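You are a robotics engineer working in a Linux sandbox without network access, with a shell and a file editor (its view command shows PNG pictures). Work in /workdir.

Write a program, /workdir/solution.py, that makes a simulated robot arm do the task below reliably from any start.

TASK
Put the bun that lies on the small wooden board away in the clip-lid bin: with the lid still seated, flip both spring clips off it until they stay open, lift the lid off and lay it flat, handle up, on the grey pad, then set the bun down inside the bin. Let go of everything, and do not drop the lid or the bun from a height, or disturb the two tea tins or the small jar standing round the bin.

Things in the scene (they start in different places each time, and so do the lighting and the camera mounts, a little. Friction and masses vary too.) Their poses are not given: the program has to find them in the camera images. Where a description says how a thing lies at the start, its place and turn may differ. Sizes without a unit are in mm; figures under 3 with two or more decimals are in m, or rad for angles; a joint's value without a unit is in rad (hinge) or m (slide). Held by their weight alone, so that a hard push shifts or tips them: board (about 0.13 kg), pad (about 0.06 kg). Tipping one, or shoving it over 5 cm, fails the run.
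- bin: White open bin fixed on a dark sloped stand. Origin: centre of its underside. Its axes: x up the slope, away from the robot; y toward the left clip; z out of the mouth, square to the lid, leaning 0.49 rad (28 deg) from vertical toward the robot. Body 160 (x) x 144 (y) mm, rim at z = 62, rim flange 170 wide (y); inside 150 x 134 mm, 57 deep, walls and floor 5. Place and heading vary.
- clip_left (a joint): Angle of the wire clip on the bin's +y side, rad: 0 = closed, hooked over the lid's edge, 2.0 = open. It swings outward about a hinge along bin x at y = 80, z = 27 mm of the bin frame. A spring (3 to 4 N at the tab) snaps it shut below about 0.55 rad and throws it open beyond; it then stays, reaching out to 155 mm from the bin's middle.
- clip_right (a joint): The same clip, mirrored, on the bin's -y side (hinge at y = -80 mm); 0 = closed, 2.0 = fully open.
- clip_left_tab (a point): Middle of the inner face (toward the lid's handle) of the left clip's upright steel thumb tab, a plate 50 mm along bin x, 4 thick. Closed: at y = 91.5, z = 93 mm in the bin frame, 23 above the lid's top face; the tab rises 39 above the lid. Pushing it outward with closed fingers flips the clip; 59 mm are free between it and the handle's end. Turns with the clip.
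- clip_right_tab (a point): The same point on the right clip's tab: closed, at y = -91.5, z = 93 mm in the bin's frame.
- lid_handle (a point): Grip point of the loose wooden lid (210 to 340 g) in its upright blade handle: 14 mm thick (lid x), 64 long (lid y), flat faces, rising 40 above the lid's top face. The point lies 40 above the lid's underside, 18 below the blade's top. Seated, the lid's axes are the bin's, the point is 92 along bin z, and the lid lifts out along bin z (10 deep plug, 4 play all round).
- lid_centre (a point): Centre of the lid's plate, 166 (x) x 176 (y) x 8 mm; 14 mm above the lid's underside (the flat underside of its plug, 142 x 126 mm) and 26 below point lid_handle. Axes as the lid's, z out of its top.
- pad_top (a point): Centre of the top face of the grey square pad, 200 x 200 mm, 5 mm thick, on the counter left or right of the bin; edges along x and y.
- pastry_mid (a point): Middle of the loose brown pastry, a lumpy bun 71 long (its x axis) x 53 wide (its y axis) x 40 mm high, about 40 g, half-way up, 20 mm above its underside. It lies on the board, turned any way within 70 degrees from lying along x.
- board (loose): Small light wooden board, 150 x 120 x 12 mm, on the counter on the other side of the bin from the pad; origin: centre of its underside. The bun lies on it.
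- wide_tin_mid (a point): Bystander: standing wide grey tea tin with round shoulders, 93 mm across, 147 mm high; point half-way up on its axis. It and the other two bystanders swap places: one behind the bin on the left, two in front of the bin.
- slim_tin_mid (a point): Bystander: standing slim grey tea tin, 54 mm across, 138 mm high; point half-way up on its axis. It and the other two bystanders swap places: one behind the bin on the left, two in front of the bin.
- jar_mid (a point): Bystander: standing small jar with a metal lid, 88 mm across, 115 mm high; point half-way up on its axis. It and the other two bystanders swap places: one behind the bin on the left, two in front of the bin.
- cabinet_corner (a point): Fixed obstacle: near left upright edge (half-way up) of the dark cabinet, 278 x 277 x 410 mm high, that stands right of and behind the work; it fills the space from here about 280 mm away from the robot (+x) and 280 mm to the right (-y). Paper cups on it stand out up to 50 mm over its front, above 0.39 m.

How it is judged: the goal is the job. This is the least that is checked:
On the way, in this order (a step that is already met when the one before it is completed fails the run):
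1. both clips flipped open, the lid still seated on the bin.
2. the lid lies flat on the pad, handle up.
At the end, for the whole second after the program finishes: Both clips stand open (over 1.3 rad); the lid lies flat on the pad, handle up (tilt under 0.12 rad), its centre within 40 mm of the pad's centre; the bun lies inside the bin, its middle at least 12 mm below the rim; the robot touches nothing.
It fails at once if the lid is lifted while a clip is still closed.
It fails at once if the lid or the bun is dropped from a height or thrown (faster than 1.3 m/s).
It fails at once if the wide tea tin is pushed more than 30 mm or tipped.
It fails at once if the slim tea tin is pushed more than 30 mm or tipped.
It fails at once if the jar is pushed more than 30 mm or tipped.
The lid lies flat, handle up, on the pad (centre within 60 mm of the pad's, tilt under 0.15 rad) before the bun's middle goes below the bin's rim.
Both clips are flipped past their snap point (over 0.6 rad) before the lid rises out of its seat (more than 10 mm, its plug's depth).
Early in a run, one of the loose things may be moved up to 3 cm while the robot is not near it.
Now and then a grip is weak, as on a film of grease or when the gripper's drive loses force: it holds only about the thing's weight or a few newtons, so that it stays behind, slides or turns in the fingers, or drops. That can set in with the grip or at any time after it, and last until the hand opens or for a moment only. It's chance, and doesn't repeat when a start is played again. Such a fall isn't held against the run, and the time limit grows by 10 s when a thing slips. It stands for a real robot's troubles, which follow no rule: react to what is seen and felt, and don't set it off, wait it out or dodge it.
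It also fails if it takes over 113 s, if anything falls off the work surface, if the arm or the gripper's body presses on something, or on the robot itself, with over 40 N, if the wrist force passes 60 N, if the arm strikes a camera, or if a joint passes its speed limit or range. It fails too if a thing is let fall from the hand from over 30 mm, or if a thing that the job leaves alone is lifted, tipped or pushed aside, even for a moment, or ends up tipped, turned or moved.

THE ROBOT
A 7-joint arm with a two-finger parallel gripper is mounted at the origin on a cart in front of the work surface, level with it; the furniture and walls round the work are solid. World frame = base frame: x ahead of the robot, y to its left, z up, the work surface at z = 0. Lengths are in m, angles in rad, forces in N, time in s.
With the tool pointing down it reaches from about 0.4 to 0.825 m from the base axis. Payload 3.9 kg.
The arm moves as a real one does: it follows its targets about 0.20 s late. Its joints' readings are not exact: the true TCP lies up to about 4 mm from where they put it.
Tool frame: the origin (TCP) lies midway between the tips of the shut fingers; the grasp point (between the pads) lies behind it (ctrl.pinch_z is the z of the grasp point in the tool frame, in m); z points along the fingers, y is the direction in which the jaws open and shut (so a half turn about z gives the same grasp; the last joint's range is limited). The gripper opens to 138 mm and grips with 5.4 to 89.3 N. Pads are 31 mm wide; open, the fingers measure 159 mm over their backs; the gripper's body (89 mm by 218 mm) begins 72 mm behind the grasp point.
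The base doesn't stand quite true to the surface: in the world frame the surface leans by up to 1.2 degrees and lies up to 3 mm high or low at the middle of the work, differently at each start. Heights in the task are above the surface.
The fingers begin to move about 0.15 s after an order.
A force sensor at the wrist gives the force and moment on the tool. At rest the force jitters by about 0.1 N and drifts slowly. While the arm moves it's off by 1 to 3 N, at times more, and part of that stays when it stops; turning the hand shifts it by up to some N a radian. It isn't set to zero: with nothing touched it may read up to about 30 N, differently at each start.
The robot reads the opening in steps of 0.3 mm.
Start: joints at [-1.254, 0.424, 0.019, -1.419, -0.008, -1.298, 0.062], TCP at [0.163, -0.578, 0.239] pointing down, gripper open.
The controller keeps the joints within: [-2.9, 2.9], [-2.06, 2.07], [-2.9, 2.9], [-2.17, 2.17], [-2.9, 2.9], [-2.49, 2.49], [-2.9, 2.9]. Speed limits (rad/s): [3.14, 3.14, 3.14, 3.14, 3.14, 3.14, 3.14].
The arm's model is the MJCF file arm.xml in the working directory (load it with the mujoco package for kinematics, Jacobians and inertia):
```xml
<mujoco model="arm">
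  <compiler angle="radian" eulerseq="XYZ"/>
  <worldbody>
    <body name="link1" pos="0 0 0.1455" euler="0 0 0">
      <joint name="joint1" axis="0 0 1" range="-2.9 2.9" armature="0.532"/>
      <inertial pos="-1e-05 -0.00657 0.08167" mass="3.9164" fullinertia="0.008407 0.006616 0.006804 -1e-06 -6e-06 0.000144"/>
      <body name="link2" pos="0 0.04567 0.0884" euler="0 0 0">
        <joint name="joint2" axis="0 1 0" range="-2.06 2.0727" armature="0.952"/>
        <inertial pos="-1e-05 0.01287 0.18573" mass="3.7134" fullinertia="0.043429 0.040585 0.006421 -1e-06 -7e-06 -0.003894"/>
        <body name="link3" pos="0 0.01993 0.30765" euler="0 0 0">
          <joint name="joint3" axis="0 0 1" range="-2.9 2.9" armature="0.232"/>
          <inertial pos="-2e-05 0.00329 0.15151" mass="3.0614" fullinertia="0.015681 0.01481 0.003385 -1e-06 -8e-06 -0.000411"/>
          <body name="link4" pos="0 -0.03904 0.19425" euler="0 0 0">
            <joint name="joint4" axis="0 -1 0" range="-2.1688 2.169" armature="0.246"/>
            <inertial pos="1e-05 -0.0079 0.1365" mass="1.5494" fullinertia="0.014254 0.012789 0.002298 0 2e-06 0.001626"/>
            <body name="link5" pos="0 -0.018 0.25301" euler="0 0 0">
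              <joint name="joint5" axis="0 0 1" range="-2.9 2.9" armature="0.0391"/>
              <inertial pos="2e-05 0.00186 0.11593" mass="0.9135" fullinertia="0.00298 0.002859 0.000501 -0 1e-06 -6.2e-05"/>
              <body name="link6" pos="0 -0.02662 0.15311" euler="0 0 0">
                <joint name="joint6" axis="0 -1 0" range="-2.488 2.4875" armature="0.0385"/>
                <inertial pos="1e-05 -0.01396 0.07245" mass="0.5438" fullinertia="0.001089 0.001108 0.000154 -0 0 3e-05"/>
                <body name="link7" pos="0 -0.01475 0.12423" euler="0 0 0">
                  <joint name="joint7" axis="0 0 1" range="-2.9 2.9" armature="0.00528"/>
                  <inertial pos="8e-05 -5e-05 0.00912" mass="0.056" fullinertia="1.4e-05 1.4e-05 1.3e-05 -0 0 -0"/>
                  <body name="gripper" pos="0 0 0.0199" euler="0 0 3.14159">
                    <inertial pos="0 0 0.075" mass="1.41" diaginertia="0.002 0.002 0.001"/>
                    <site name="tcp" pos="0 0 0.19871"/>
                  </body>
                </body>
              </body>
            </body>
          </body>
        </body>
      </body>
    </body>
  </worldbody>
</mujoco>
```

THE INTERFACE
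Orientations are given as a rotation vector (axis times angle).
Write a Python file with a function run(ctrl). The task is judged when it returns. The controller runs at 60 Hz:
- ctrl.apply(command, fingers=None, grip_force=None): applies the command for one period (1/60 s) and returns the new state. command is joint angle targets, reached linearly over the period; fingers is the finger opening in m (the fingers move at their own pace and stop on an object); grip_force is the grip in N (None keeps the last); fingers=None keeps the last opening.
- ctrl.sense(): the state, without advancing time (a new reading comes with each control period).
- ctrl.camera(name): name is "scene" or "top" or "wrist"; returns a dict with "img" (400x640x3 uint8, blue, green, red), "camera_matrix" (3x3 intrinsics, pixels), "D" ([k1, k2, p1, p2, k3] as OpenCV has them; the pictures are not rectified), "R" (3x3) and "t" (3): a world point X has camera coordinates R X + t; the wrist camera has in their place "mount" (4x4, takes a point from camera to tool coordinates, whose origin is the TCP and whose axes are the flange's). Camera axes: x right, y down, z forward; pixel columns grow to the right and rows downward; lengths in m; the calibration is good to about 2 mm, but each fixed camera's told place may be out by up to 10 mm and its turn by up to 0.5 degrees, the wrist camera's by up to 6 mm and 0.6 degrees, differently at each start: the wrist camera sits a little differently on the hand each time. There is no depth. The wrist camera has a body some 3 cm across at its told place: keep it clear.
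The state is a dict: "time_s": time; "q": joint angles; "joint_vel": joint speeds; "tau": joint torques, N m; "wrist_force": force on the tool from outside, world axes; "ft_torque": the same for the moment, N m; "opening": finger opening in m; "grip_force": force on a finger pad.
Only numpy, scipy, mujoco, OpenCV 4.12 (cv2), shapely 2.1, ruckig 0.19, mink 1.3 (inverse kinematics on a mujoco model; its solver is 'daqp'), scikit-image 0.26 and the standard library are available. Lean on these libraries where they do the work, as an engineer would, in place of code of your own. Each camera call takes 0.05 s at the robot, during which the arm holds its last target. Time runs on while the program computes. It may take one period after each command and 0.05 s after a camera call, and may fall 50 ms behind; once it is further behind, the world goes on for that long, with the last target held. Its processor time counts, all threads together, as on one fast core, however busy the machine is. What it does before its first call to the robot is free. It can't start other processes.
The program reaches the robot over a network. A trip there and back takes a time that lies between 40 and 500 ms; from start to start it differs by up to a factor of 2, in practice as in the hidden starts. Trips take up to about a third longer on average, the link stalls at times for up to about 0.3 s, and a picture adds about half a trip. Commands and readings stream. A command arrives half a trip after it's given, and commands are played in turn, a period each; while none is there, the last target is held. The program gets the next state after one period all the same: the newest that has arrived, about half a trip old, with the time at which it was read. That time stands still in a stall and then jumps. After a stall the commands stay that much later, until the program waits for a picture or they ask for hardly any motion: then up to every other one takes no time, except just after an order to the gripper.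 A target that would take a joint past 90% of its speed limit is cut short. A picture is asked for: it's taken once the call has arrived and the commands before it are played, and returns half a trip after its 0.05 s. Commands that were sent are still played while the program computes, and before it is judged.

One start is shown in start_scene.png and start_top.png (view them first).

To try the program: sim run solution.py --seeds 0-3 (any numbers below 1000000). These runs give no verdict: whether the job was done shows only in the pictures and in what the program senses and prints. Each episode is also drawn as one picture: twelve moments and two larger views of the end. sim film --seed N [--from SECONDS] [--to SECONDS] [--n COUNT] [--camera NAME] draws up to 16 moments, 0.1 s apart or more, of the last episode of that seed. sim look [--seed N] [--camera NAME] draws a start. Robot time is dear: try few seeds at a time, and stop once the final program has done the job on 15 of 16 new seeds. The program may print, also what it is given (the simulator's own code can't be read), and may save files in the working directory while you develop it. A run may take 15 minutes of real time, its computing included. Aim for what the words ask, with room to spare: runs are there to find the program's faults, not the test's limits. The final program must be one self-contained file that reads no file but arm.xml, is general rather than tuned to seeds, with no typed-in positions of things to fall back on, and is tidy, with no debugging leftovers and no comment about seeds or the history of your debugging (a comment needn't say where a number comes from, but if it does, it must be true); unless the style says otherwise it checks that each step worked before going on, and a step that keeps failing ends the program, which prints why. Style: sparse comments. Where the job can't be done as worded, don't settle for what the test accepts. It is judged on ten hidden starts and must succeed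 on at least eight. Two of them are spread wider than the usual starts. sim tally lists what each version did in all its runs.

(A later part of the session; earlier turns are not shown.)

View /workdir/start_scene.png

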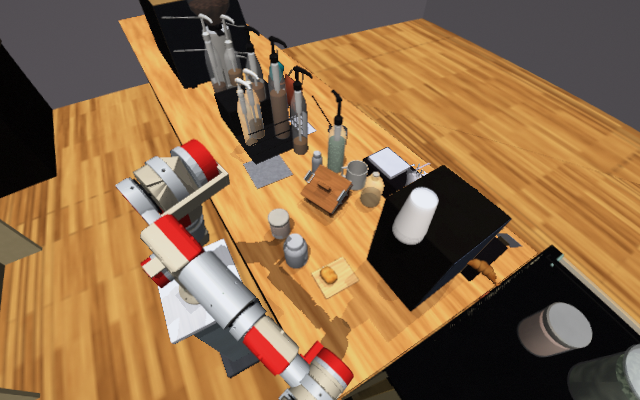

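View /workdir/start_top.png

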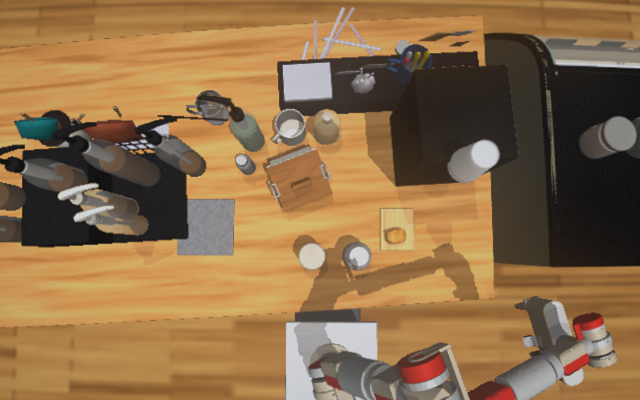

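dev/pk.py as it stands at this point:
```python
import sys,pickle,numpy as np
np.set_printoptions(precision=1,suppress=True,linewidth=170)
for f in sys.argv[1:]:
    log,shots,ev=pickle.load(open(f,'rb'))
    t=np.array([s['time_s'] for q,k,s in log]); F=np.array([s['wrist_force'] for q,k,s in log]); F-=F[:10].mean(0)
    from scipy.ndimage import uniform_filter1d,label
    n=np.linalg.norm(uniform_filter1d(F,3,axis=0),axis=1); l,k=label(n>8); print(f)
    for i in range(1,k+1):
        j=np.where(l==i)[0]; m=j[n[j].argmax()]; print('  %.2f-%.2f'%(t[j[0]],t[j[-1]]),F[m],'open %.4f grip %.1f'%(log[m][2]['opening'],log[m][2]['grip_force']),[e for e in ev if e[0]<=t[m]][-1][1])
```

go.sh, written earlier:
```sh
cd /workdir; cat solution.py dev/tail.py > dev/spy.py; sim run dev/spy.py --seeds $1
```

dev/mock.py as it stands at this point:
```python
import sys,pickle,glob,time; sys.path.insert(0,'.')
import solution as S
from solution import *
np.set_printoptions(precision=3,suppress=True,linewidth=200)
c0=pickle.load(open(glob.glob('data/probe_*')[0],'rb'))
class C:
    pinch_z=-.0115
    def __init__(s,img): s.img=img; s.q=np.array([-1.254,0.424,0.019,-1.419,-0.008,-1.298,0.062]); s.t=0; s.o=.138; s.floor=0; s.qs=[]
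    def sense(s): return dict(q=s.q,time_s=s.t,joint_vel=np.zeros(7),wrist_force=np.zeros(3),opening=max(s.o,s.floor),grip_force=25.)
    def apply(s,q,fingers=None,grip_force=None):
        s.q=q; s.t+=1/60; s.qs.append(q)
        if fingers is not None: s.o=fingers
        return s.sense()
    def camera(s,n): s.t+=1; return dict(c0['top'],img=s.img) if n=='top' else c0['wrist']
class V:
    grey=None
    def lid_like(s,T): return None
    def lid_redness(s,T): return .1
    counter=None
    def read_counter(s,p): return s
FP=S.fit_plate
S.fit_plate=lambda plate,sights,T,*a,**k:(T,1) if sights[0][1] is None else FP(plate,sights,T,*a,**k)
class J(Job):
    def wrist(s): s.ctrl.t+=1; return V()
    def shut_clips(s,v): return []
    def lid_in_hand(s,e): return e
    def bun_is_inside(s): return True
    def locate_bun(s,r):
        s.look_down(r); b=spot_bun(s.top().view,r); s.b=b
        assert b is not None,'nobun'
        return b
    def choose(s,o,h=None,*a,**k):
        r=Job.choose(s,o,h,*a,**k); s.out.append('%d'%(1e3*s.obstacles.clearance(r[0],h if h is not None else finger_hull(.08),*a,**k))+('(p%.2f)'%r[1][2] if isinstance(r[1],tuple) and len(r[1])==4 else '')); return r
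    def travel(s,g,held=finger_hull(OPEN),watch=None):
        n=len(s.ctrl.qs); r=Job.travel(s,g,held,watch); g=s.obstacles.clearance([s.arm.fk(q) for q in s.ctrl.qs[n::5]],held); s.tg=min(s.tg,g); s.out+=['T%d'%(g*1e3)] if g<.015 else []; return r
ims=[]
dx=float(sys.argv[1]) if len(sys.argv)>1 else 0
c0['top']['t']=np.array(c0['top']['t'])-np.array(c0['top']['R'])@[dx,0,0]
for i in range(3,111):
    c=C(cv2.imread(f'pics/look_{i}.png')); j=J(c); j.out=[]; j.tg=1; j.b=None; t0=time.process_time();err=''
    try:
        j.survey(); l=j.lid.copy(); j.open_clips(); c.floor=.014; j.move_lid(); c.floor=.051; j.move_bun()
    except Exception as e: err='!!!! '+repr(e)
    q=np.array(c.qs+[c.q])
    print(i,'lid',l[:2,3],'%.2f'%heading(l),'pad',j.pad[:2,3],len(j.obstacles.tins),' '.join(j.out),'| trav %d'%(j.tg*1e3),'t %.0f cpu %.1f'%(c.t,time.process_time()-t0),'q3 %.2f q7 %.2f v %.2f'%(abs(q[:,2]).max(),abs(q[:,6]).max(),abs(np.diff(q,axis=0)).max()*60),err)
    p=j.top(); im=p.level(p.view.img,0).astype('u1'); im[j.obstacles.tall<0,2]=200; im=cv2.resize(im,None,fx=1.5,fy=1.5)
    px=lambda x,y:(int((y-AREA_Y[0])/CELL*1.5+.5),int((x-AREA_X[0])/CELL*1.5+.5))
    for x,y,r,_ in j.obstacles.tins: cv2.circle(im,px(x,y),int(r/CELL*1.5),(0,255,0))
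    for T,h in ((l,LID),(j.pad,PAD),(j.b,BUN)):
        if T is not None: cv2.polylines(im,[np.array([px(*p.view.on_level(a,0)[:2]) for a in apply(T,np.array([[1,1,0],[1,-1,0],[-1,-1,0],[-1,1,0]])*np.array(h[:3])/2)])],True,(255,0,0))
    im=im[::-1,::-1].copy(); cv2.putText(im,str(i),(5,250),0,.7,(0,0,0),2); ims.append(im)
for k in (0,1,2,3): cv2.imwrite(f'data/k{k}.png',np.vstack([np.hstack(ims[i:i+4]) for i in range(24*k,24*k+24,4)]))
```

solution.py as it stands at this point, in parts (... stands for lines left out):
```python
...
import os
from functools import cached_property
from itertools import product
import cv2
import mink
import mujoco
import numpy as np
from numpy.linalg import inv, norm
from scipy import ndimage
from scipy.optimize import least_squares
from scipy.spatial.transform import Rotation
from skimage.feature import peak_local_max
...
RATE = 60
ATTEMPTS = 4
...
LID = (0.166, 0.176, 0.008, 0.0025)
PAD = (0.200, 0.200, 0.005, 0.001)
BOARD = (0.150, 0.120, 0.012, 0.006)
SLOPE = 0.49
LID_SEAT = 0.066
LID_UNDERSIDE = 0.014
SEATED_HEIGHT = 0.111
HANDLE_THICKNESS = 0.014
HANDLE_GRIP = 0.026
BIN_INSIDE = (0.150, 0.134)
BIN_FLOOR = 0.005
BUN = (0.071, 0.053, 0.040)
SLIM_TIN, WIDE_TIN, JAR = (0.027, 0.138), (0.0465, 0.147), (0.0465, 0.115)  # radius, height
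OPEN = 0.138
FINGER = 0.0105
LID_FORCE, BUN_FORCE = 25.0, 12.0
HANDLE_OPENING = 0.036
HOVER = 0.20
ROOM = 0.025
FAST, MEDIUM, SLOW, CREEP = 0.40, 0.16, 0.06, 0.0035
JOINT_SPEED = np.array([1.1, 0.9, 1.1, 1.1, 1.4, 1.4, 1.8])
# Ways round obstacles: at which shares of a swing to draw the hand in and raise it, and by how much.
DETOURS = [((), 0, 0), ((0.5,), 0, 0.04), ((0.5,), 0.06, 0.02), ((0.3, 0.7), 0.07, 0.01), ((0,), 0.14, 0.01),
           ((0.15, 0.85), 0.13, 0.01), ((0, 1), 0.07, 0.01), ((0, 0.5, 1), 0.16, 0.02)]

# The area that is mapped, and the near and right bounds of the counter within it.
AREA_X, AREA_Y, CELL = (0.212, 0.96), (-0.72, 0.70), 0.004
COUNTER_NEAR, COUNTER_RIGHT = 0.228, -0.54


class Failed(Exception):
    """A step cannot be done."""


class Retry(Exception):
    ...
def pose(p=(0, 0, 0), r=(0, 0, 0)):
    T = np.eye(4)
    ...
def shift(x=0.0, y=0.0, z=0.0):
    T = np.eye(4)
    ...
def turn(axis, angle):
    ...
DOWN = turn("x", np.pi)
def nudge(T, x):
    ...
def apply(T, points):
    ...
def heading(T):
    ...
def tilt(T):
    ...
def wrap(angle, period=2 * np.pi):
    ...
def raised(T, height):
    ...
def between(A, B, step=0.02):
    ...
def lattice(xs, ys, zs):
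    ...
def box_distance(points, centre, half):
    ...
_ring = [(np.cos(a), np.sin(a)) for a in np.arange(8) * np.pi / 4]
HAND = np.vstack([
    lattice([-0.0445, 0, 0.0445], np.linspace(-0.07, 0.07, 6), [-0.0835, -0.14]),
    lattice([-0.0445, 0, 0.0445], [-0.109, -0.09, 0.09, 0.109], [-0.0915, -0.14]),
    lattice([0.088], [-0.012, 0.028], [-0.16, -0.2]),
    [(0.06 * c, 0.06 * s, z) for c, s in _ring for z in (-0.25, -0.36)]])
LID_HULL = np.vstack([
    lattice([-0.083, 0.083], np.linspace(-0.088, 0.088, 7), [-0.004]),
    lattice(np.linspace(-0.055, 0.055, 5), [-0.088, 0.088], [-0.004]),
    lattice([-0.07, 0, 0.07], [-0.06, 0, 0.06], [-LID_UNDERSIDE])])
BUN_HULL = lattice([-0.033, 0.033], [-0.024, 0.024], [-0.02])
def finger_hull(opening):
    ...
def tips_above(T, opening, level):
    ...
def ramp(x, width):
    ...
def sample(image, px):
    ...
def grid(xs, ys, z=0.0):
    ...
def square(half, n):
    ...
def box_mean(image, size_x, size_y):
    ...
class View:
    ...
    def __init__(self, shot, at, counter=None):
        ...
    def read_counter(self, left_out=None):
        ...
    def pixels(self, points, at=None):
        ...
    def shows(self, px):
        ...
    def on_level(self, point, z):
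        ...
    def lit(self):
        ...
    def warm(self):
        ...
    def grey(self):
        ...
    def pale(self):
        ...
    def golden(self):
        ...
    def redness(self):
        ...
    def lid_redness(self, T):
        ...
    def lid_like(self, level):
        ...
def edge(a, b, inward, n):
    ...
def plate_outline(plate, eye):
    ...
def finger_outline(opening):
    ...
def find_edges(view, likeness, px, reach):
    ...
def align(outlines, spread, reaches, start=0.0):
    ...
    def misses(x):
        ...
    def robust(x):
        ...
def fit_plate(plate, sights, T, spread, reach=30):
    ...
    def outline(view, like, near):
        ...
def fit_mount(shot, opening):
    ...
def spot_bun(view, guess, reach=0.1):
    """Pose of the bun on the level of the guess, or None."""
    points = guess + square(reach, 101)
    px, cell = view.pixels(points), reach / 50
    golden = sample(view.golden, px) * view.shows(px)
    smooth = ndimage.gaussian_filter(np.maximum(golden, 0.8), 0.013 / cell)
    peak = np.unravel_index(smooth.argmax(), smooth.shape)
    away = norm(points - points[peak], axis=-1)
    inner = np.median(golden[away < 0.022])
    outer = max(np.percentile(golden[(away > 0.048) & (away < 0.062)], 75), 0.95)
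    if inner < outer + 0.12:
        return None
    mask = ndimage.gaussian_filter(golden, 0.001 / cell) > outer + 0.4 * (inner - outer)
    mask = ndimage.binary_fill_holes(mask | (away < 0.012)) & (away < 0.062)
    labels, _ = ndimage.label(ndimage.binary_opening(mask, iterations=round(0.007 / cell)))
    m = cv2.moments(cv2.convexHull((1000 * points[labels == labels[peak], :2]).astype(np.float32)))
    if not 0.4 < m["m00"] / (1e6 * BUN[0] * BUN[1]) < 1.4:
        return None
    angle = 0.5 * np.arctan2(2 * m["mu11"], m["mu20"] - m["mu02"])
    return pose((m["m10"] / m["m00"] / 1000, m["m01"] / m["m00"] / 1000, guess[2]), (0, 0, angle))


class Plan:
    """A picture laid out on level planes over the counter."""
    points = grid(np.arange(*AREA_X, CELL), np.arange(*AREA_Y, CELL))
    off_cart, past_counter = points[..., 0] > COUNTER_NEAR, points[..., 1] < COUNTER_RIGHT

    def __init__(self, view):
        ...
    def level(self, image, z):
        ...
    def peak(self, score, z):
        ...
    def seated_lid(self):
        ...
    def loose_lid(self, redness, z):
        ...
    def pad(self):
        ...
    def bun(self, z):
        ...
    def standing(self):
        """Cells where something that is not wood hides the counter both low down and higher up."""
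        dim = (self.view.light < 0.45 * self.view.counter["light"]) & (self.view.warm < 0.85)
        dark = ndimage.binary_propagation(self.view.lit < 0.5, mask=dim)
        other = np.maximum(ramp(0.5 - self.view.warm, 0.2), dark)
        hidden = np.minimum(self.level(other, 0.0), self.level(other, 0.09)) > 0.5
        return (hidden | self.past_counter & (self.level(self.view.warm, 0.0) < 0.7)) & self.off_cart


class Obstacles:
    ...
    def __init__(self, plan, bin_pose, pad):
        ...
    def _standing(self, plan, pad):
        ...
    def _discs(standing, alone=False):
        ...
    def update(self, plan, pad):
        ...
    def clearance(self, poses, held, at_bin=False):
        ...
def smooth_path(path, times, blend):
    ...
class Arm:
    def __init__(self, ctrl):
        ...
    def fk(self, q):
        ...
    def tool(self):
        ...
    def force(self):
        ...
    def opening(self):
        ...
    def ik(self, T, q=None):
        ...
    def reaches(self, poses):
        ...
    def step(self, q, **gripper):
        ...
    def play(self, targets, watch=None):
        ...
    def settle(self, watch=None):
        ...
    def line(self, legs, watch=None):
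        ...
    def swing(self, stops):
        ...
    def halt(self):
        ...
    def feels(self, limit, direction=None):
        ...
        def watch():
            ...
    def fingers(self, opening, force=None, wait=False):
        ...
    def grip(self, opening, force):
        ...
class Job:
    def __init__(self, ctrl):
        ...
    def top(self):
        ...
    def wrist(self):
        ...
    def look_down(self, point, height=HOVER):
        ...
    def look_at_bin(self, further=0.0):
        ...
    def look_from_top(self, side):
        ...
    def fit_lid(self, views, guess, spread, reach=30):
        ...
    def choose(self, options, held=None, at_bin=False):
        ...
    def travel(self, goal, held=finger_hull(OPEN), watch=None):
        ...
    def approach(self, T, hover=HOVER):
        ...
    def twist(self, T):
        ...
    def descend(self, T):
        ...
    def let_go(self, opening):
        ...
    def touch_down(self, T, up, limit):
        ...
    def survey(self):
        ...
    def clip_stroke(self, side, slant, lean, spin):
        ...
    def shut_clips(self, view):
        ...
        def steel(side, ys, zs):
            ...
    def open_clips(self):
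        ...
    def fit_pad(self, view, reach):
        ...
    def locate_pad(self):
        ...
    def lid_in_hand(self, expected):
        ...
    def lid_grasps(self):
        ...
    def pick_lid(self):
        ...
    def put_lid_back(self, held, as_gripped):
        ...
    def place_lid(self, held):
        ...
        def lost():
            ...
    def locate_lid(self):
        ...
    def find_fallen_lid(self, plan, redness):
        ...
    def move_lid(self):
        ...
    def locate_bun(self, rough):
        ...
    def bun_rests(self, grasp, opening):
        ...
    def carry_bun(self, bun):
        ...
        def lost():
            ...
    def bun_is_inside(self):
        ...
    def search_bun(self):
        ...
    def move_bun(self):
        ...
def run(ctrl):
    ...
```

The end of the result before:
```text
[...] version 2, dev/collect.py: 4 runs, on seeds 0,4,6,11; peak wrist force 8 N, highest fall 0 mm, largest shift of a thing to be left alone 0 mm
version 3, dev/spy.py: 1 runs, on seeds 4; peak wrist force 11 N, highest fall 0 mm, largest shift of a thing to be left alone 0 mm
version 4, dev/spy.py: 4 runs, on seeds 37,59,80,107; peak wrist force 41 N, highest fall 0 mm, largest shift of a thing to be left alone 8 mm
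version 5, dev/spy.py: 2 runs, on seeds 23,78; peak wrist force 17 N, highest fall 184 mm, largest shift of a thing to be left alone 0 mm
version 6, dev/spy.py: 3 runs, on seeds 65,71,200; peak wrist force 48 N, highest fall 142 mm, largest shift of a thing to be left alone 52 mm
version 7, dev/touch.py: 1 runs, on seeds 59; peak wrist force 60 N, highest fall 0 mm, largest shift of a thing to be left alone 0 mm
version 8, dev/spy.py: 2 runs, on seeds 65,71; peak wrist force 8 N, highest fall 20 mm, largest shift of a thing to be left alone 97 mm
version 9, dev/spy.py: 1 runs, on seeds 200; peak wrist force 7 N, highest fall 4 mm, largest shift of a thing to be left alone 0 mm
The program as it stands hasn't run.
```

```bash
cd /workdir && sed -n 1000,1100p solution.py
```

```bash
cd /workdir && time python dev/mock.py > data/mock.txt; grep -c . data/mock.txt; grep -E 'T-|!!!' data/mock.txt | cut -c1-220
```

```text
        again = spot_bun(other, bun[:3, 3])
        if again is None:
            raise Retry("the bun is hidden")
        levels = np.arange(0.012, 0.18, 0.001)
        apart = [norm(view.on_level(bun[:3, 3], z) - other.on_level(again[:3, 3], z)) for z in levels]
        bun[:3, 3] = view.on_level(bun[:3, 3], levels[np.argmin(apart)])
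        return bun

    def bun_rests(self, grasp, opening):
        """Options for setting the bun down near the low wall of the bin, held by a grasp."""
        options = []
        for yaw, slant, x, y in product(np.arange(8) * np.pi / 4, (0, 0.15, 0.3, 0.45), (0, 0.025), (0, -0.012, 0.012)):
            lie = turn("y", slant) @ turn("z", yaw)
            under, tips = apply(lie, BUN_HULL), apply(lie @ grasp, finger_hull(opening))
            both, z = np.vstack([under, tips]), (BUN[2] / 2 - under[:, 2].min()) / 2
            if abs(both[:, 1] + y).max() < BIN_INSIDE[1] / 2 - 0.008 and z + tips[:, 2].min() > 0.003:
                T = self.bin @ shift(x + 0.011 - BIN_INSIDE[0] / 2 - both[:, 0].min(), y, BIN_FLOOR + z) @ lie @ grasp
                near = shift(*(0.075 * self.bin[:3, 2])) @ T
                penalty = 0.02 * slant + 0.3 * x + 0.2 * abs(y) + 0.002 * abs(np.sin(2 * yaw)) + 2 * self.twist(T)
                options.append((penalty, [raised(near, HOVER + 0.01), near, T], None))
        return options

    def carry_bun(self, bun):
        options = []
        for spin, roll, pitch in product(np.arange(4) * np.pi / 2, (0, -0.2, 0.2, -0.4, 0.4), (0, -0.15, 0.15)):
            lengthwise = abs(np.sin(spin)) > 0.5
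            opening = BUN[0 if lengthwise else 1] + 0.028
            grasp = turn("z", spin) @ turn("x", pitch) @ turn("y", roll) @ DOWN @ self.pinch
            grasp = tips_above(grasp, opening, 0.008 - BUN[2] / 2)
            penalty = 0.014 * lengthwise + 0.02 * abs(roll) + 0.08 * abs(pitch) + self.twist(bun @ grasp)
            options.append((penalty, self.approach(bun @ grasp), (grasp, opening), finger_hull(opening)))
        poses, (grasp, opening) = self.choose(options)
        self.arm.fingers(opening, BUN_FORCE)
        self.travel(poses[0])
        self.descend(poses[-1])
        width = self.arm.grip(opening, BUN_FORCE)

        def lost():
            return self.arm.opening < BUN[2] / 2

        if lost():
            raise Retry("the fingers missed the bun")
        hull = np.vstack([apply(inv(grasp), BUN_HULL), finger_hull(width)])
        (hover, near, rest), _ = self.choose(self.bun_rests(grasp, width + 0.014), hull, at_bin=True)
        up = self.bin[:3, 2]
        if (self.arm.line([(shift(z=0.03) @ poses[-1], 0.08), (raised(poses[-1], HOVER + 0.01), 0.25)], lost)
                or self.travel(hover, hull, lost)
                or self.arm.line([(near, MEDIUM), (shift(*(0.025 * up)) @ rest, 0.1)], lost)):
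            raise Retry("the bun slipped out of the hand")
        self.arm.settle()
        self.touch_down(rest, up, 1.2)
        self.arm.fingers(self.arm.opening + 0.014, wait=True)
        self.arm.line([(near, 0.1), (hover, MEDIUM)])

    def bun_is_inside(self):
        view = self.look_at_bin()
        middle = BIN_FLOOR + BUN[2] / 2
        bun = spot_bun(view, apply(self.bin, (-0.015, 0, middle)), reach=0.075)
        if bun is None:
            return False
        eye, seen = apply(inv(self.bin), [view.at[:3, 3], bun[:3, 3]])
        spot = eye + (seen - eye) * (middle - eye[2]) / (seen[2] - eye[2])
        return (abs(spot[:2]) < np.divide(BIN_INSIDE, 2) - 0.012).all()

    def search_bun(self):
        """Rough place of a bun that got away: under the hand, or else anywhere in the top picture."""
        below = np.r_[self.arm.fk(self.arm.state["q"])[:2, 3], BOARD[2] + BUN[2] / 2]
        bun = spot_bun(self.look_down(below), below, reach=0.12)
        return self.look_from_top(np.sign(self.pad[1, 3])).bun(below[2]) if bun is None else bun[:3, 3]

    def move_bun(self):
        plan = self.top()
        self.obstacles.update(plan, self.pad)
        rough = plan.bun(BOARD[2] + BUN[2] / 2)
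        for _ in range(ATTEMPTS):
            try:
                self.carry_bun(self.locate_bun(rough))
                if self.bun_is_inside():
                    return
                print("the bun is not in the bin yet")
            except Retry as trouble:
                print(trouble)
                self.let_go(self.arm.opening + 0.01)
            rough = self.search_bun()
            if norm(rough[:2] - self.bin[:2, 3]) < 0.12 and self.bun_is_inside():
                return
        raise Failed("the bun could not be put in the bin")


def run(ctrl):
    job = Job(ctrl)
    try:
        job.survey()
        job.open_clips()
        job.move_lid()
        job.move_bun()
    except Failed as why:
        print(f"Stopped: {why}.")
    else:
        print("Done: the clips are open, the lid is on the pad and the bun is in the bin.")
```

```text
108
3 lid [0.551 0.013] -0.29 pad [0.404 0.356] 3 118 T-6 50 118 59 20(p0.00) 71 59 86 74 25 | trav -6 t 65 cpu 0.7 q3 0.43 q7 2.58 v 1.80 
8 lid [0.599 0.164] -0.20 pad [ 0.444 -0.22 ] 3 118 T-23 52 118 81 50(p0.00) 33 81 28 30 27 | trav -23 t 64 cpu 0.6 q3 0.02 q7 2.31 v 1.80 
11 lid [0.595 0.04 ] -0.27 pad [ 0.428 -0.26 ] 3 120 T-31 49 120 86 30(p0.00) 38 86 30 31 24 | trav -31 t 63 cpu 0.7 q3 0.02 q7 1.58 v 1.66 
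20 lid [0.612 0.062] -0.34 pad [ 0.48  -0.316] 3 119 T-7 11 119 29 75(p0.00) 29 29 58 38 34 | trav -7 t 65 cpu 0.9 q3 0.02 q7 1.76 v 1.80 
21 lid [0.613 0.09 ] 0.03 pad [0.492 0.428] 3 119 T-19 66 119 53 30(p0.00) 29 28 50 59 29 | trav -19 t 64 cpu 0.8 q3 0.02 q7 2.31 v 1.80 
28 lid [ 0.532 -0.079] -0.17 pad [0.38  0.292] 3 112 T-23 68 112 157 75(p0.00) 58 157 67 50 29 | trav -23 t 64 cpu 0.9 q3 0.54 q7 2.29 v 1.80 
29 lid [0.639 0.099] -0.35 pad [0.464 0.404] 3 113 T-11 21 112 41 33(p0.00) 41 41 25 32 34 | trav -11 t 63 cpu 0.8 q3 0.02 q7 1.64 v 1.80 
32 lid [ 0.537 -0.046] -0.02 pad [ 0.396 -0.312] 3 119 T-11 60 119 85 31(p0.00) 63 85 119 67 22 | trav -11 t 64 cpu 0.9 q3 0.36 q7 2.17 v 1.80 
82 lid [0.543 0.093] 0.11 pad [ 0.424 -0.208] 3 118 T-10 77 118 93 49(p0.00) 64 93 30 31 23 | trav -10 t 64 cpu 1.0 q3 0.43 q7 1.96 v 1.80 
93 lid [ 0.5   -0.007] -0.10 pad [0.352 0.332] 3 120 T-1 27 120 101 32(p0.08) 89 101 151 25 23 | trav -1 t 63 cpu 1.1 q3 0.44 q7 1.56 v 1.80 
108 lid [0.599 0.115] 0.21 pad [0.42  0.464] 3 120 83 120 42 30(p0.00) -16 T-16 30 T-16 63 58 29 | trav -16 t 65 cpu 1.0 q3 0.02 q7 2.45 v 1.80 

real	1m46.252s
user	1m46.359s
sys	0m0.348s
```

View /workdir/data/k0.png

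View /workdir/start_scene.png

View /workdir/pics/look_11.png

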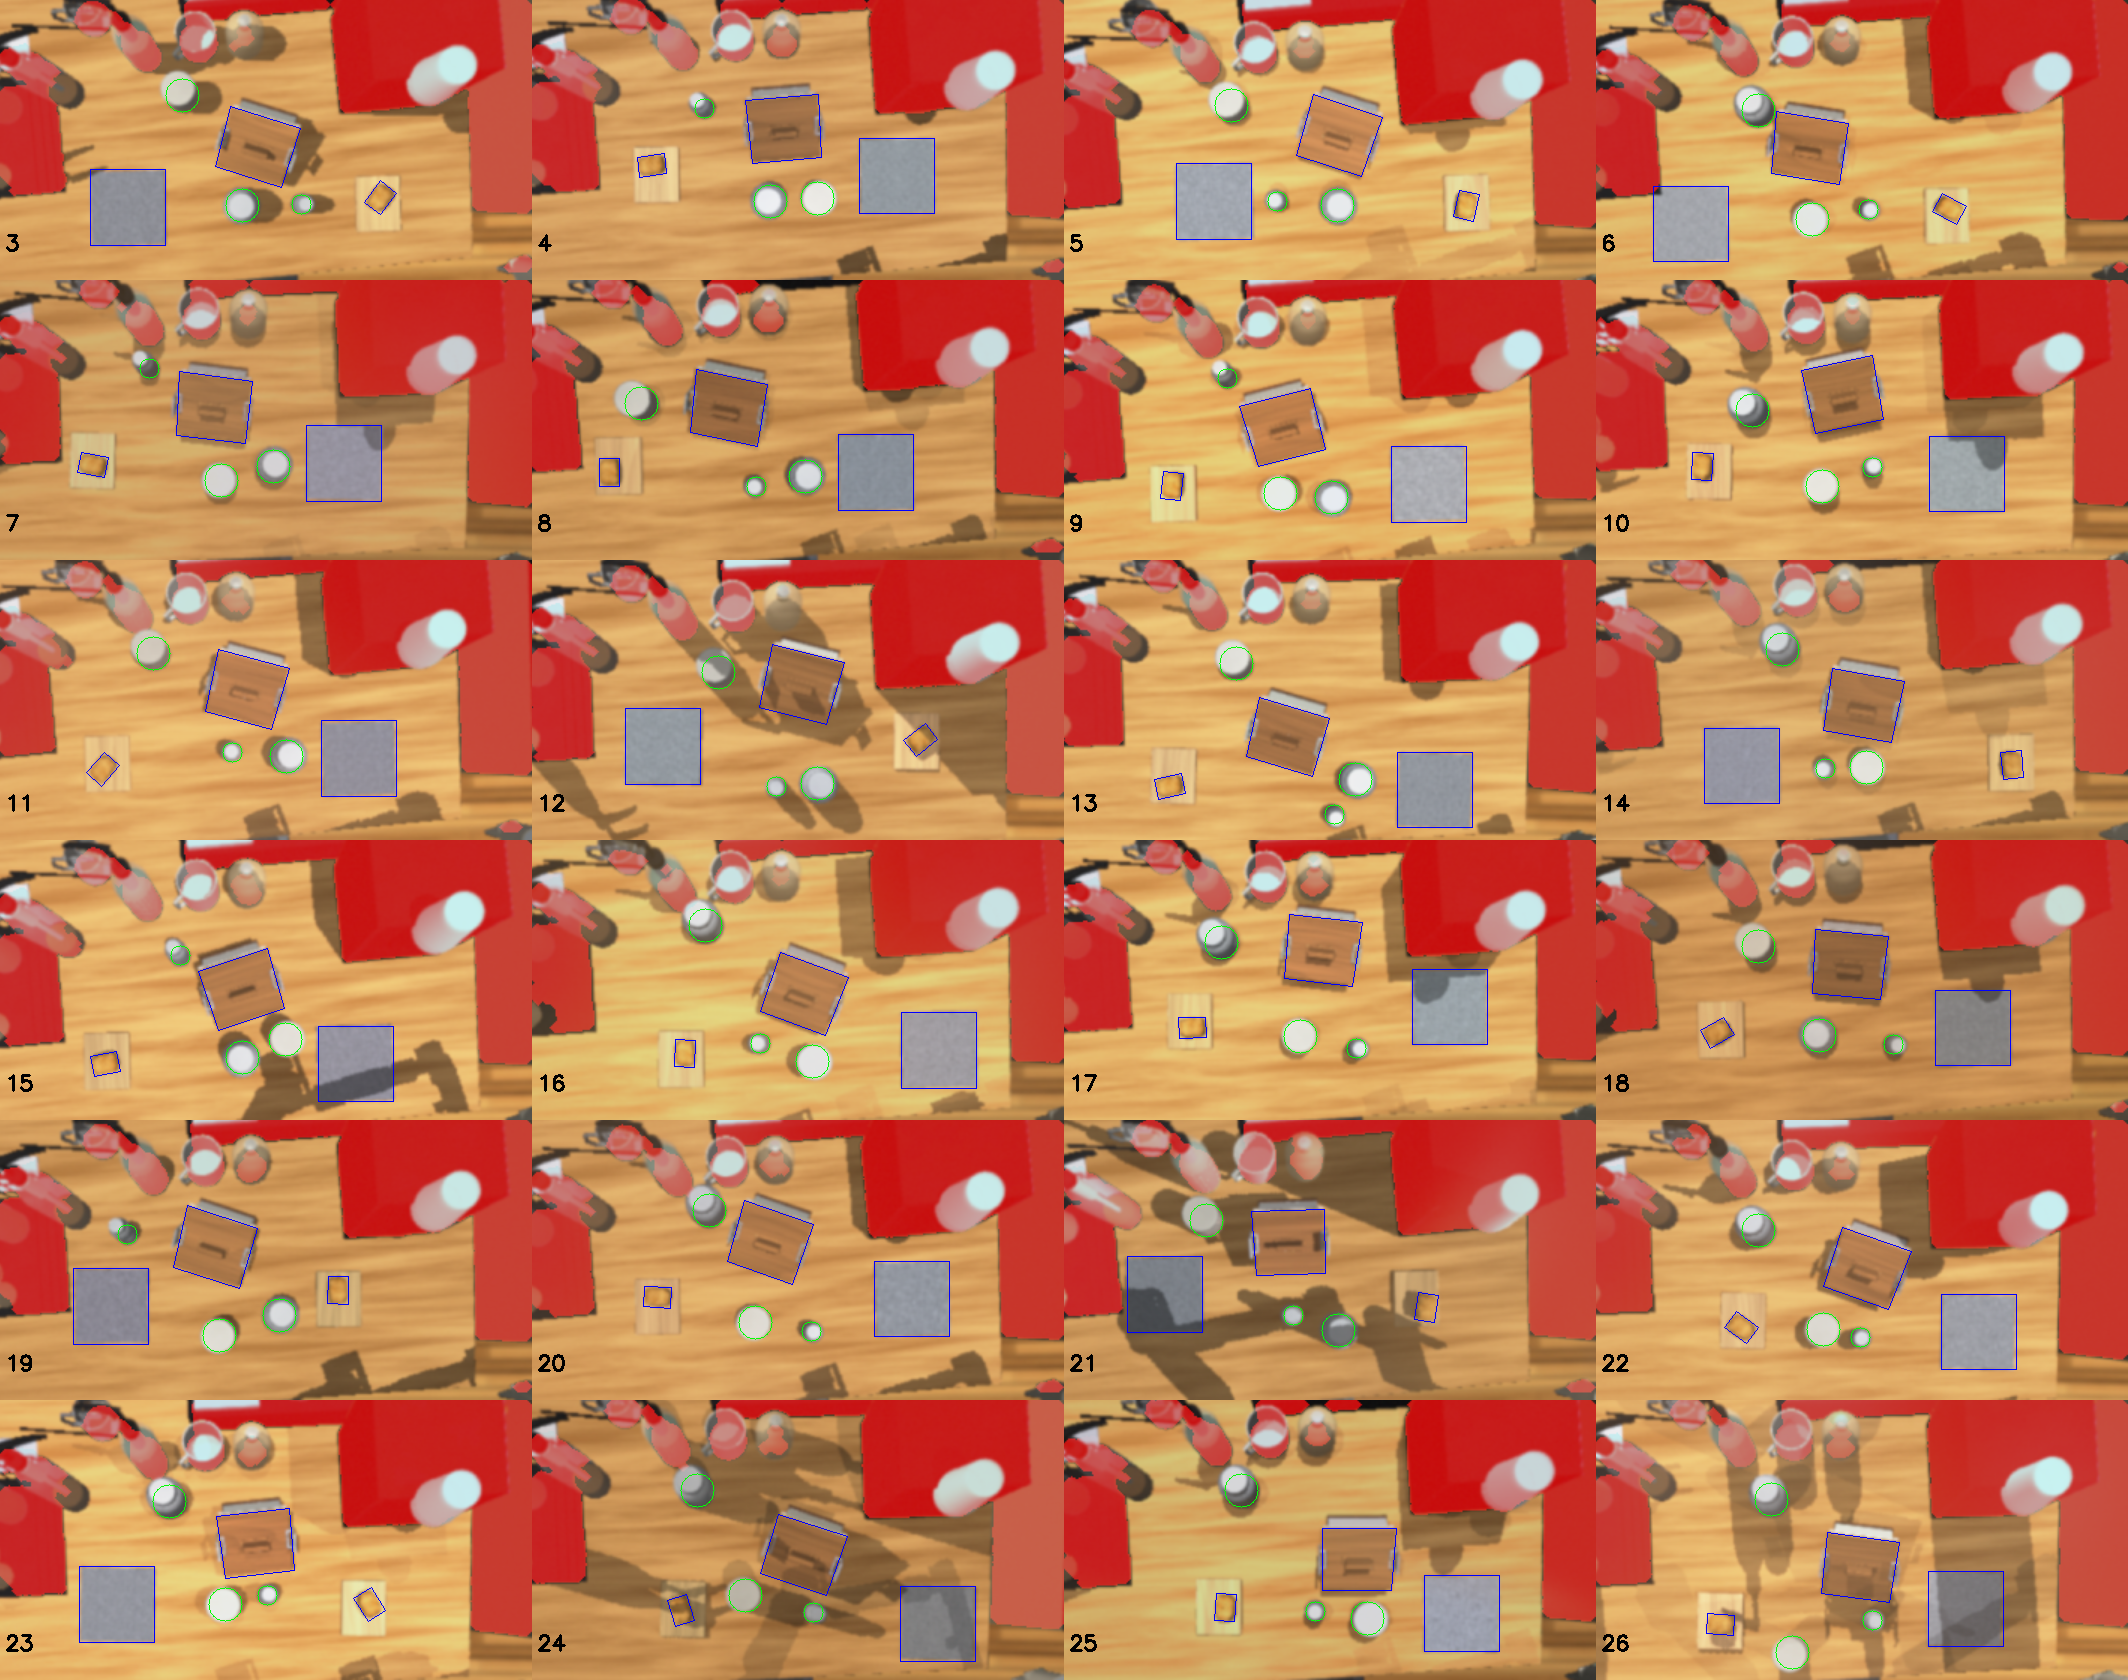

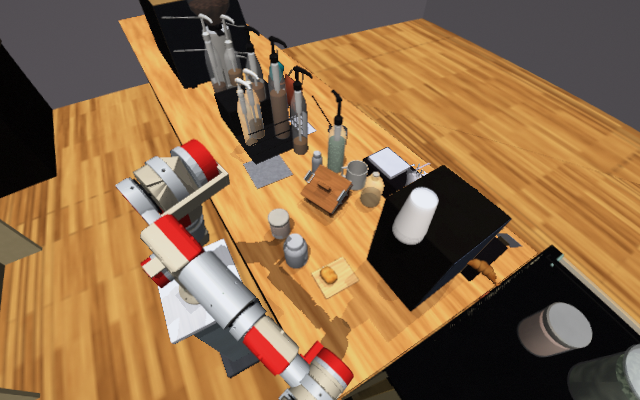

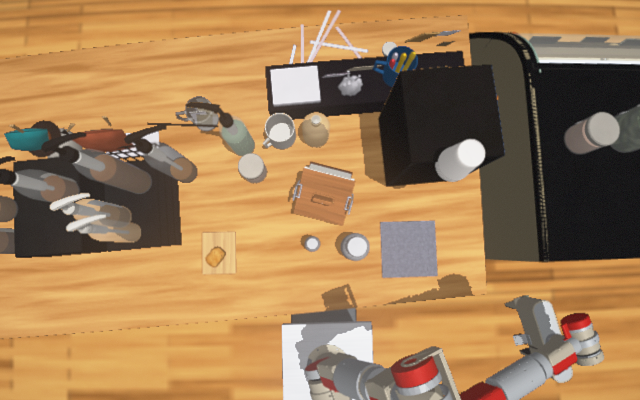

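```bash
cd /workdir && python - <<'E'
exec(open('dev/ed.py').read())
sub('''    off_cart, past_counter = points[..., 0] > COUNTER_NEAR, points[..., 1] < COUNTER_RIGHT
''','''    past_counter = points[..., 1] < COUNTER_RIGHT
    off_robot = points[..., 0] > np.where(past_counter, PARKED_HAND, COUNTER_NEAR)
''')
sub("& self.off_cart","& self.off_robot")
sub('''# The area that is mapped, and the near and right bounds of the counter within it.
''','''# The area that is mapped, the counter's near and right bounds, and how far ahead the parked hand shows in it.
''')
sub("COUNTER_NEAR, COUNTER_RIGHT = 0.228, -0.54","COUNTER_NEAR, COUNTER_RIGHT, PARKED_HAND = 0.228, -0.54, 0.31")
save()
E
(python dev/mock.py > data/mock.txt; grep -E 'T-?[0-9]|!!!' data/mock.txt | cut -c1-220)
```

```text
12 lid [ 0.607 -0.016] -0.24 pad [0.46  0.348] 3 120 T12 35 120 75 57(p0.00) 75 75 36 26 29 | trav 12 t 65 cpu 0.8 q3 0.02 q7 2.45 v 1.80 
22 lid [ 0.548 -0.02 ] -0.34 pad [ 0.392 -0.324] 3 119 T9 83 119 85 28(p0.00) 78 85 127 84 29 | trav 9 t 63 cpu 0.9 q3 0.50 q7 1.21 v 1.76 
39 lid [0.572 0.08 ] 0.11 pad [0.428 0.44 ] 3 120 83 120 28 50(p0.00) 13 T13 52 T13 106 53 25 | trav 13 t 64 cpu 0.8 q3 0.05 q7 2.41 v 1.80 
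43 lid [0.486 0.004] 0.12 pad [0.316 0.352] 3 119 T6 24 119 126 65(p0.00) 72 126 138 94 23 | trav 6 t 64 cpu 0.9 q3 0.57 q7 1.45 v 1.73 
60 lid [0.482 0.065] -0.07 pad [ 0.356 -0.312] 3 119 77 119 119 80(p0.08) 24 119 T13 79 58 25 | trav 13 t 65 cpu 1.1 q3 0.64 q7 2.57 v 1.80 
69 lid [0.484 0.052] 0.07 pad [ 0.348 -0.26 ] 3 120 T3 83 120 125 46(p0.08) 80 125 102 86 23 | trav 3 t 65 cpu 1.2 q3 0.59 q7 2.36 v 1.80 
76 lid [0.617 0.012] 0.12 pad [0.516 0.36 ] 3 103 35 103 70 67(p0.00) 45 70 50 25 30 T12 | trav 12 t 65 cpu 0.9 q3 0.02 q7 1.87 v 1.80 
80 lid [0.463 0.02 ] -0.38 pad [0.28  0.396] 3 118 T5 77 118 122 62(p0.00) 68 122 143 94 23 | trav 5 t 65 cpu 1.1 q3 0.53 q7 1.02 v 1.80 
85 lid [0.601 0.157] 0.28 pad [ 0.424 -0.192] 3 120 T6 63 120 50 20(p0.00) 57 50 32 32 16 | trav 6 t 66 cpu 1.1 q3 0.02 q7 2.67 v 1.80 
107 lid [0.585 0.032] -0.05 pad [ 0.38  -0.216] 3 120 T11 43 120 98 76(p0.00) 72 98 65 66 29 | trav 11 t 63 cpu 0.7 q3 0.02 q7 1.41 v 1.40 
108 lid [0.599 0.115] 0.21 pad [0.42  0.464] 3 120 83 120 42 30(p0.00) -16 T-16 30 T-16 63 58 29 | trav -16 t 65 cpu 0.8 q3 0.02 q7 2.45 v 1.80 
110 lid [0.489 0.07 ] -0.14 pad [ 0.336 -0.276] 3 118 T10 53 118 141 25(p0.08) 39 141 66 27 23 | trav 10 t 64 cpu 1.1 q3 0.51 q7 1.06 v 1.78
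```

```bash
cd /workdir && sed 's/for i in range(3,111):/for i in (69,80,43,85,12):/; /^for k in (0,1,2,3)/d' dev/mock.py > dev/mock2.py && python - <<'E'
import re
s=open('/workdir/dev/mock2.py').read()
s=s.replace("n=len(s.ctrl.qs); r=Job.travel(s,g,held,watch);","n=len(s.ctrl.qs); e=[s.obstacles.clearance([T],held) for T in (s.arm.tool,g)]; r=Job.travel(s,g,held,watch); cl=[s.obstacles.clearance([s.arm.fk(q)],held) for q in s.ctrl.qs[n::5]]; (min(cl)<.015) and print(np.array(e)*1e3,(np.array(cl)*1e3).astype(int),s.arm.fk(s.ctrl.qs[n+5*int(np.argmin(cl))])[:3]);")
open('/workdir/dev/mock2.py','w').write(s)
E
python dev/mock2.py
```

```text
[  3.813 120.239] [  3   3   4   6  10  17  33  52  69  80  76  65  66  69  85 107 118 111 112  97  95 100 112 116 116 118 119 120 120 120 120] [[ 0.271 -0.963  0.     0.163]
 [-0.963 -0.271 -0.001 -0.578]
 [ 0.001 -0.    -1.     0.239]]
69 lid [0.484 0.052] 0.07 pad [ 0.348 -0.26 ] 3 120 T3 83 120 125 46(p0.08) 80 125 102 86 23 | trav 3 t 65 cpu 1.0 q3 0.59 q7 2.36 v 1.80 
[  5.938 118.324] [  5   5   6   7  10  19  35  54  71  81  80  71  73  82 100 129 117 105 106 101  86  87  93 101 109 116 117 118 118 118] [[ 0.271 -0.963  0.     0.163]
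 [-0.963 -0.271 -0.001 -0.578]
 [ 0.001 -0.    -1.     0.239]]
80 lid [0.463 0.02 ] -0.38 pad [0.28  0.396] 3 118 T5 77 118 122 62(p0.00) 68 122 143 94 23 | trav 5 t 65 cpu 0.9 q3 0.53 q7 1.02 v 1.80 
[  6.147 119.567] [  6   6   6   7  10  19  37  60  78  90  83  74  76  78  96 109 121 128 119 106 106 106 119 121 119 119 119 119 119] [[ 0.271 -0.963  0.     0.163]
 [-0.963 -0.271 -0.001 -0.578]
 [ 0.001 -0.    -1.     0.239]]
43 lid [0.486 0.004] 0.12 pad [0.316 0.352] 3 119 T6 24 119 126 65(p0.00) 72 126 138 94 23 | trav 6 t 64 cpu 1.0 q3 0.57 q7 1.45 v 1.73 
[  6.413 120.105] [  6   6   6   8  14  22  38  60  76  84  77  59  49  45  52  69  71  84  64  56  41  20  16  19  36  37  54 129 126 122 121 120 120 120 120] [[ 0.271 -0.963  0.     0.163]
 [-0.963 -0.271 -0.001 -0.578]
 [ 0.001 -0.    -1.     0.239]]
85 lid [0.601 0.157] 0.28 pad [ 0.424 -0.192] 3 120 T6 63 120 50 20(p0.00) 57 50 32 32 16 | trav 6 t 66 cpu 1.0 q3 0.02 q7 2.67 v 1.80 
[ 12.574 120.495] [ 12  12  13  15  19  29  48  71  87  94  88  72  61  60  62  79  92  81  57  44  48  27  21  25  40  62  92 115 120 120 120 120] [[ 0.271 -0.963  0.     0.163]
 [-0.963 -0.271 -0.001 -0.578]
 [ 0.001 -0.    -1.     0.239]]
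12 lid [ 0.607 -0.016] -0.24 pad [0.46  0.348] 3 120 T12 35 120 75 57(p0.00) 75 75 36 26 29 | trav 12 t 65 cpu 1.0 q3 0.02 q7 2.45 v 1.80
```

```bash
cd /workdir && rm -f data/run_*.pkl; sh dev/go.sh 65,250,251 2>&1 | cut -c1-170; python dev/pk.py data/run_*.pkl
```

```text
seed 65: ran (66.37 s, 0.63 s of it while the program computed)
  peaks (forces smoothed over 0.04 s; joint_speed as a share of its limit): {'wrist_N': 8.07, 'joint_speed': 0.57}
  printed:
    0.6 fit_mount 0.79
    0.6 fit_plate 0.166 [551.6  -2.4 111. ] [-0.045 -0.489 -0.213] m=0.80
    0.9 choose gap 0.161 n=6 tilt 0.30
    4.3 fit_mount 0.96
    4.3 fit_plate 0.166 [552.4  -2.1 106.9] [-0.052 -0.487 -0.216] m=0.76
    4.3 fit_plate 0.166 [552.4  -2.1 106.9] [-0.052 -0.487 -0.216] m=0.76
    4.3 choose gap 0.055 n=18 tilt 0.35
    14.6 choose gap 0.162 n=6 tilt 0.30
    16.5 shut_clips []
    16.5 choose gap 0.111 n=20 tilt 0.00
    18.8 fit_plate 0.2 [432.3 310.3  -1.1] [-0.001 -0.002 -0.003] m=1.00
    19.2 choose gap 0.022 n=300 tilt 0.49
    23.2 fit_plate 0.166 [552.8  -2.7 106.5] [-0.058 -0.485 -0.216] m=0.83
    the grip is weak
    27.7 grip 0.0140 25.0
    29.7 fit_plate 0.166 [543.1  -0.8 124.5] [-0.068 -0.473 -0.22 ] m=0.91
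    29.7 lid_in_hand [0.5 0.2 0.8] [-0.011  0.009 -0.001]
    29.7 choose gap 0.100 n=60 tilt 0.02
    34.6 fit_plate 0.166 [432.3 310.3  44.2] [ 0.004 -0.004 -0.003] m=1.00
    34.6 lid_in_hand [-0.3  0.   0.7] [ 0.005 -0.001 -0.001]
    38.0 touch_down off 1.2
    39.9 choose gap 0.101 n=20 tilt 0.00
    42.6 fit_plate 0.166 [433.  310.3  14.4] [-0.002  0.001 -0.002] m=1.00
    42.6 fit_plate 0.2 [432.3 310.4  -1.2] [-0.002 -0.002 -0.003] m=1.00
    42.9 choose gap 0.126 n=20 tilt 0.00
    47.5 spot_bun [ 375.9 -292.7   32. ] [ 0.     0.    -1.515]
    47.5 fit_plate 0.15 [ 410.3 -306.2    4.4] [-0.003  0.002 -0.004] m=1.00
    47.5 choose gap 0.092 n=60 tilt 0.00
    52.3 grip 0.0512 12.0
    52.3 choose gap 0.023 n=120 tilt 0.19
    60.9 touch_down off 0.1
    63.2 choose gap 0.162 n=6 tilt 0.30
    64.9 spot_bun [537.3   4.7  63.7] [ 0.     0.    -0.385]
    64.9 bun_is_inside True
    Done: the clips are open, the lid is on the pad and the bun is in the bin.
    /workdir/data/run_219297_0083.pkl
seed 250: stopped at 48.55 s: the arm or the gripper's body pressed on something with over 40 N (gripper body/arm wrist3 on cup_19_c0) (48.55 s, 0.49 s of it while the pr
  peaks (forces smoothed over 0.04 s; joint_speed as a share of its limit): {'wrist_N': 42.4, 'joint_speed': 0.57}
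  printed:
    0.8 fit_mount 1.00
    0.8 fit_plate 0.166 [611.2  28.3 110.6] [-0.067 -0.487 -0.223] m=0.80
    1.0 choose gap 0.140 n=6 tilt 0.30
    4.8 fit_plate 0.166 [614.8  25.2 106. ] [-0.058 -0.485 -0.22 ] m=0.83
    4.8 fit_plate 0.166 [614.8  25.2 106. ] [-0.058 -0.485 -0.22 ] m=0.83
    4.8 choose gap 0.060 n=18 tilt 0.35
    15.2 choose gap 0.134 n=6 tilt 0.30
    17.5 shut_clips []
    17.6 choose gap 0.090 n=20 tilt 0.00
    20.1 fit_plate 0.2 [512.1 292.2   0.8] [ 0.004  0.003 -0.001] m=1.00
    20.6 choose gap 0.043 n=300 tilt 0.49
    23.6 fit_plate 0.166 [615.7  23.6 104.8] [-0.057 -0.485 -0.224] m=0.88
    26.1 grip 0.0140 25.0
    27.9 fit_plate 0.166 [604.7  26.6 121.8] [-0.04  -0.491 -0.215] m=0.96
    27.9 lid_in_hand [-0.4  0.4  0.7] [ 0.019 -0.007  0.003]
    27.9 choose gap 0.055 n=60 tilt 0.02
    32.8 fit_plate 0.166 [512.2 292.3  45.6] [-0.005  0.006 -0.003] m=1.00
    32.8 lid_in_hand [-0.   0.2  0.2] [-0.009  0.003 -0.002]
    36.6 touch_down off 0.4
    38.5 choose gap 0.114 n=20 tilt 0.00
    41.4 fit_plate 0.166 [512.2 292.7  17.2] [ 0.015  0.006 -0.001] m=1.00
    41.4 fit_plate 0.2 [512.1 292.3   0.8] [ 0.007  0.004 -0.001] m=1.00
    42.0 choose gap 0.037 n=20 tilt 0.00
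    46.7 spot_bun [ 493.7 -338.1   32. ] [ 0.     0.    -1.518]
    46.7 fit_plate 0.15 [ 475.  -346.1   -3.6] [ 0.001 -0.    -0.003] m=0.93
    46.7 choose gap 0.037 n=60 tilt 0.00
seed 251: ran (65.2 s, 0.45 s of it while the program computed)
  peaks (forces smoothed over 0.04 s; joint_speed as a share of its limit): {'wrist_N': 10.07, 'joint_speed': 0.43}
  printed:
    0.8 fit_mount 1.00
    0.8 fit_plate 0.166 [558.5  69.7 110.1] [-0.027 -0.489 -0.09 ] m=0.81
    0.9 choose gap 0.171 n=6 tilt 0.30
    4.8 fit_plate 0.166 [557.5  66.6 107.1] [-0.028 -0.498 -0.104] m=0.85
    4.8 fit_plate 0.166 [557.5  66.6 107.1] [-0.028 -0.498 -0.104] m=0.85
    4.8 choose gap 0.074 n=18 tilt 0.36
    15.2 choose gap 0.172 n=6 tilt 0.30
    17.4 shut_clips []
    17.4 choose gap 0.068 n=20 tilt 0.00
    20.5 fit_plate 0.2 [ 431.6 -326.     1.5] [-0.004 -0.008 -0.002] m=1.00
    21.0 choose gap 0.073 n=300 tilt 0.50
    24.0 fit_plate 0.166 [558.   65.9 109.1] [-0.028 -0.498 -0.105] m=0.97
    26.8 grip 0.0138 25.0
    28.7 fit_plate 0.166 [546.9  67.5 125.1] [-0.027 -0.493 -0.104] m=0.94
    28.7 lid_in_hand [-0.3  1.2 -0.2] [0.002 0.002 0.001]
    28.7 choose gap 0.077 n=60 tilt 0.01
    34.2 fit_plate 0.166 [ 431.3 -326.    45.8] [ 0.007 -0.013 -1.573] m=1.00
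    34.2 lid_in_hand [ 0.1 -0.3 -0.2] [ 0.005  0.    -0.   ]
    37.9 touch_down off 0.8
    39.8 choose gap 0.075 n=20 tilt 0.00
    41.3 fit_plate 0.166 [ 432.1 -325.5   17.8] [ 0.009 -0.008 -1.572] m=1.00
    41.3 fit_plate 0.2 [ 431.6 -325.9    1.3] [-0.003 -0.011 -0.003] m=1.00
    41.9 choose gap 0.047 n=20 tilt 0.00
    45.9 spot_bun [427.4 367.1  32. ] [ 0.     0.    -0.411]
    45.9 fit_plate 0.15 [406.8 358.5  -1.7] [ 0.001 -0.005 -0.004] m=0.94
    45.9 choose gap 0.041 n=60 tilt 0.00
    50.2 grip 0.0512 11.9
    50.2 choose gap 0.030 n=120 tilt 0.35
    59.4 touch_down off -2.1
    61.8 choose gap 0.172 n=6 tilt 0.30
    63.7 spot_bun [546.   67.7  63.9] [ 0.     0.    -0.027]
    63.7 bun_is_inside True
    Done: the clips are open, the lid is on the pad and the bun is in the bin.
    /workdir/data/run_219297_0008.pkl
seed 65 drawn, picture: /workdir/pics/film_22_65.png
seed 250 drawn, picture: /workdir/pics/film_22_250.png
seed 251 drawn, picture: /workdir/pics/film_22_251.png
3 run
data/run_219297_0008.pkl
  30.86-30.86 [ 2.4  5.  -5.8] open 0.0140 grip 25.0 choose
  38.02-38.31 [-2.5  1.8  9.7] open 0.0138 grip 25.0 touch_down
data/run_219297_0083.pkl
```

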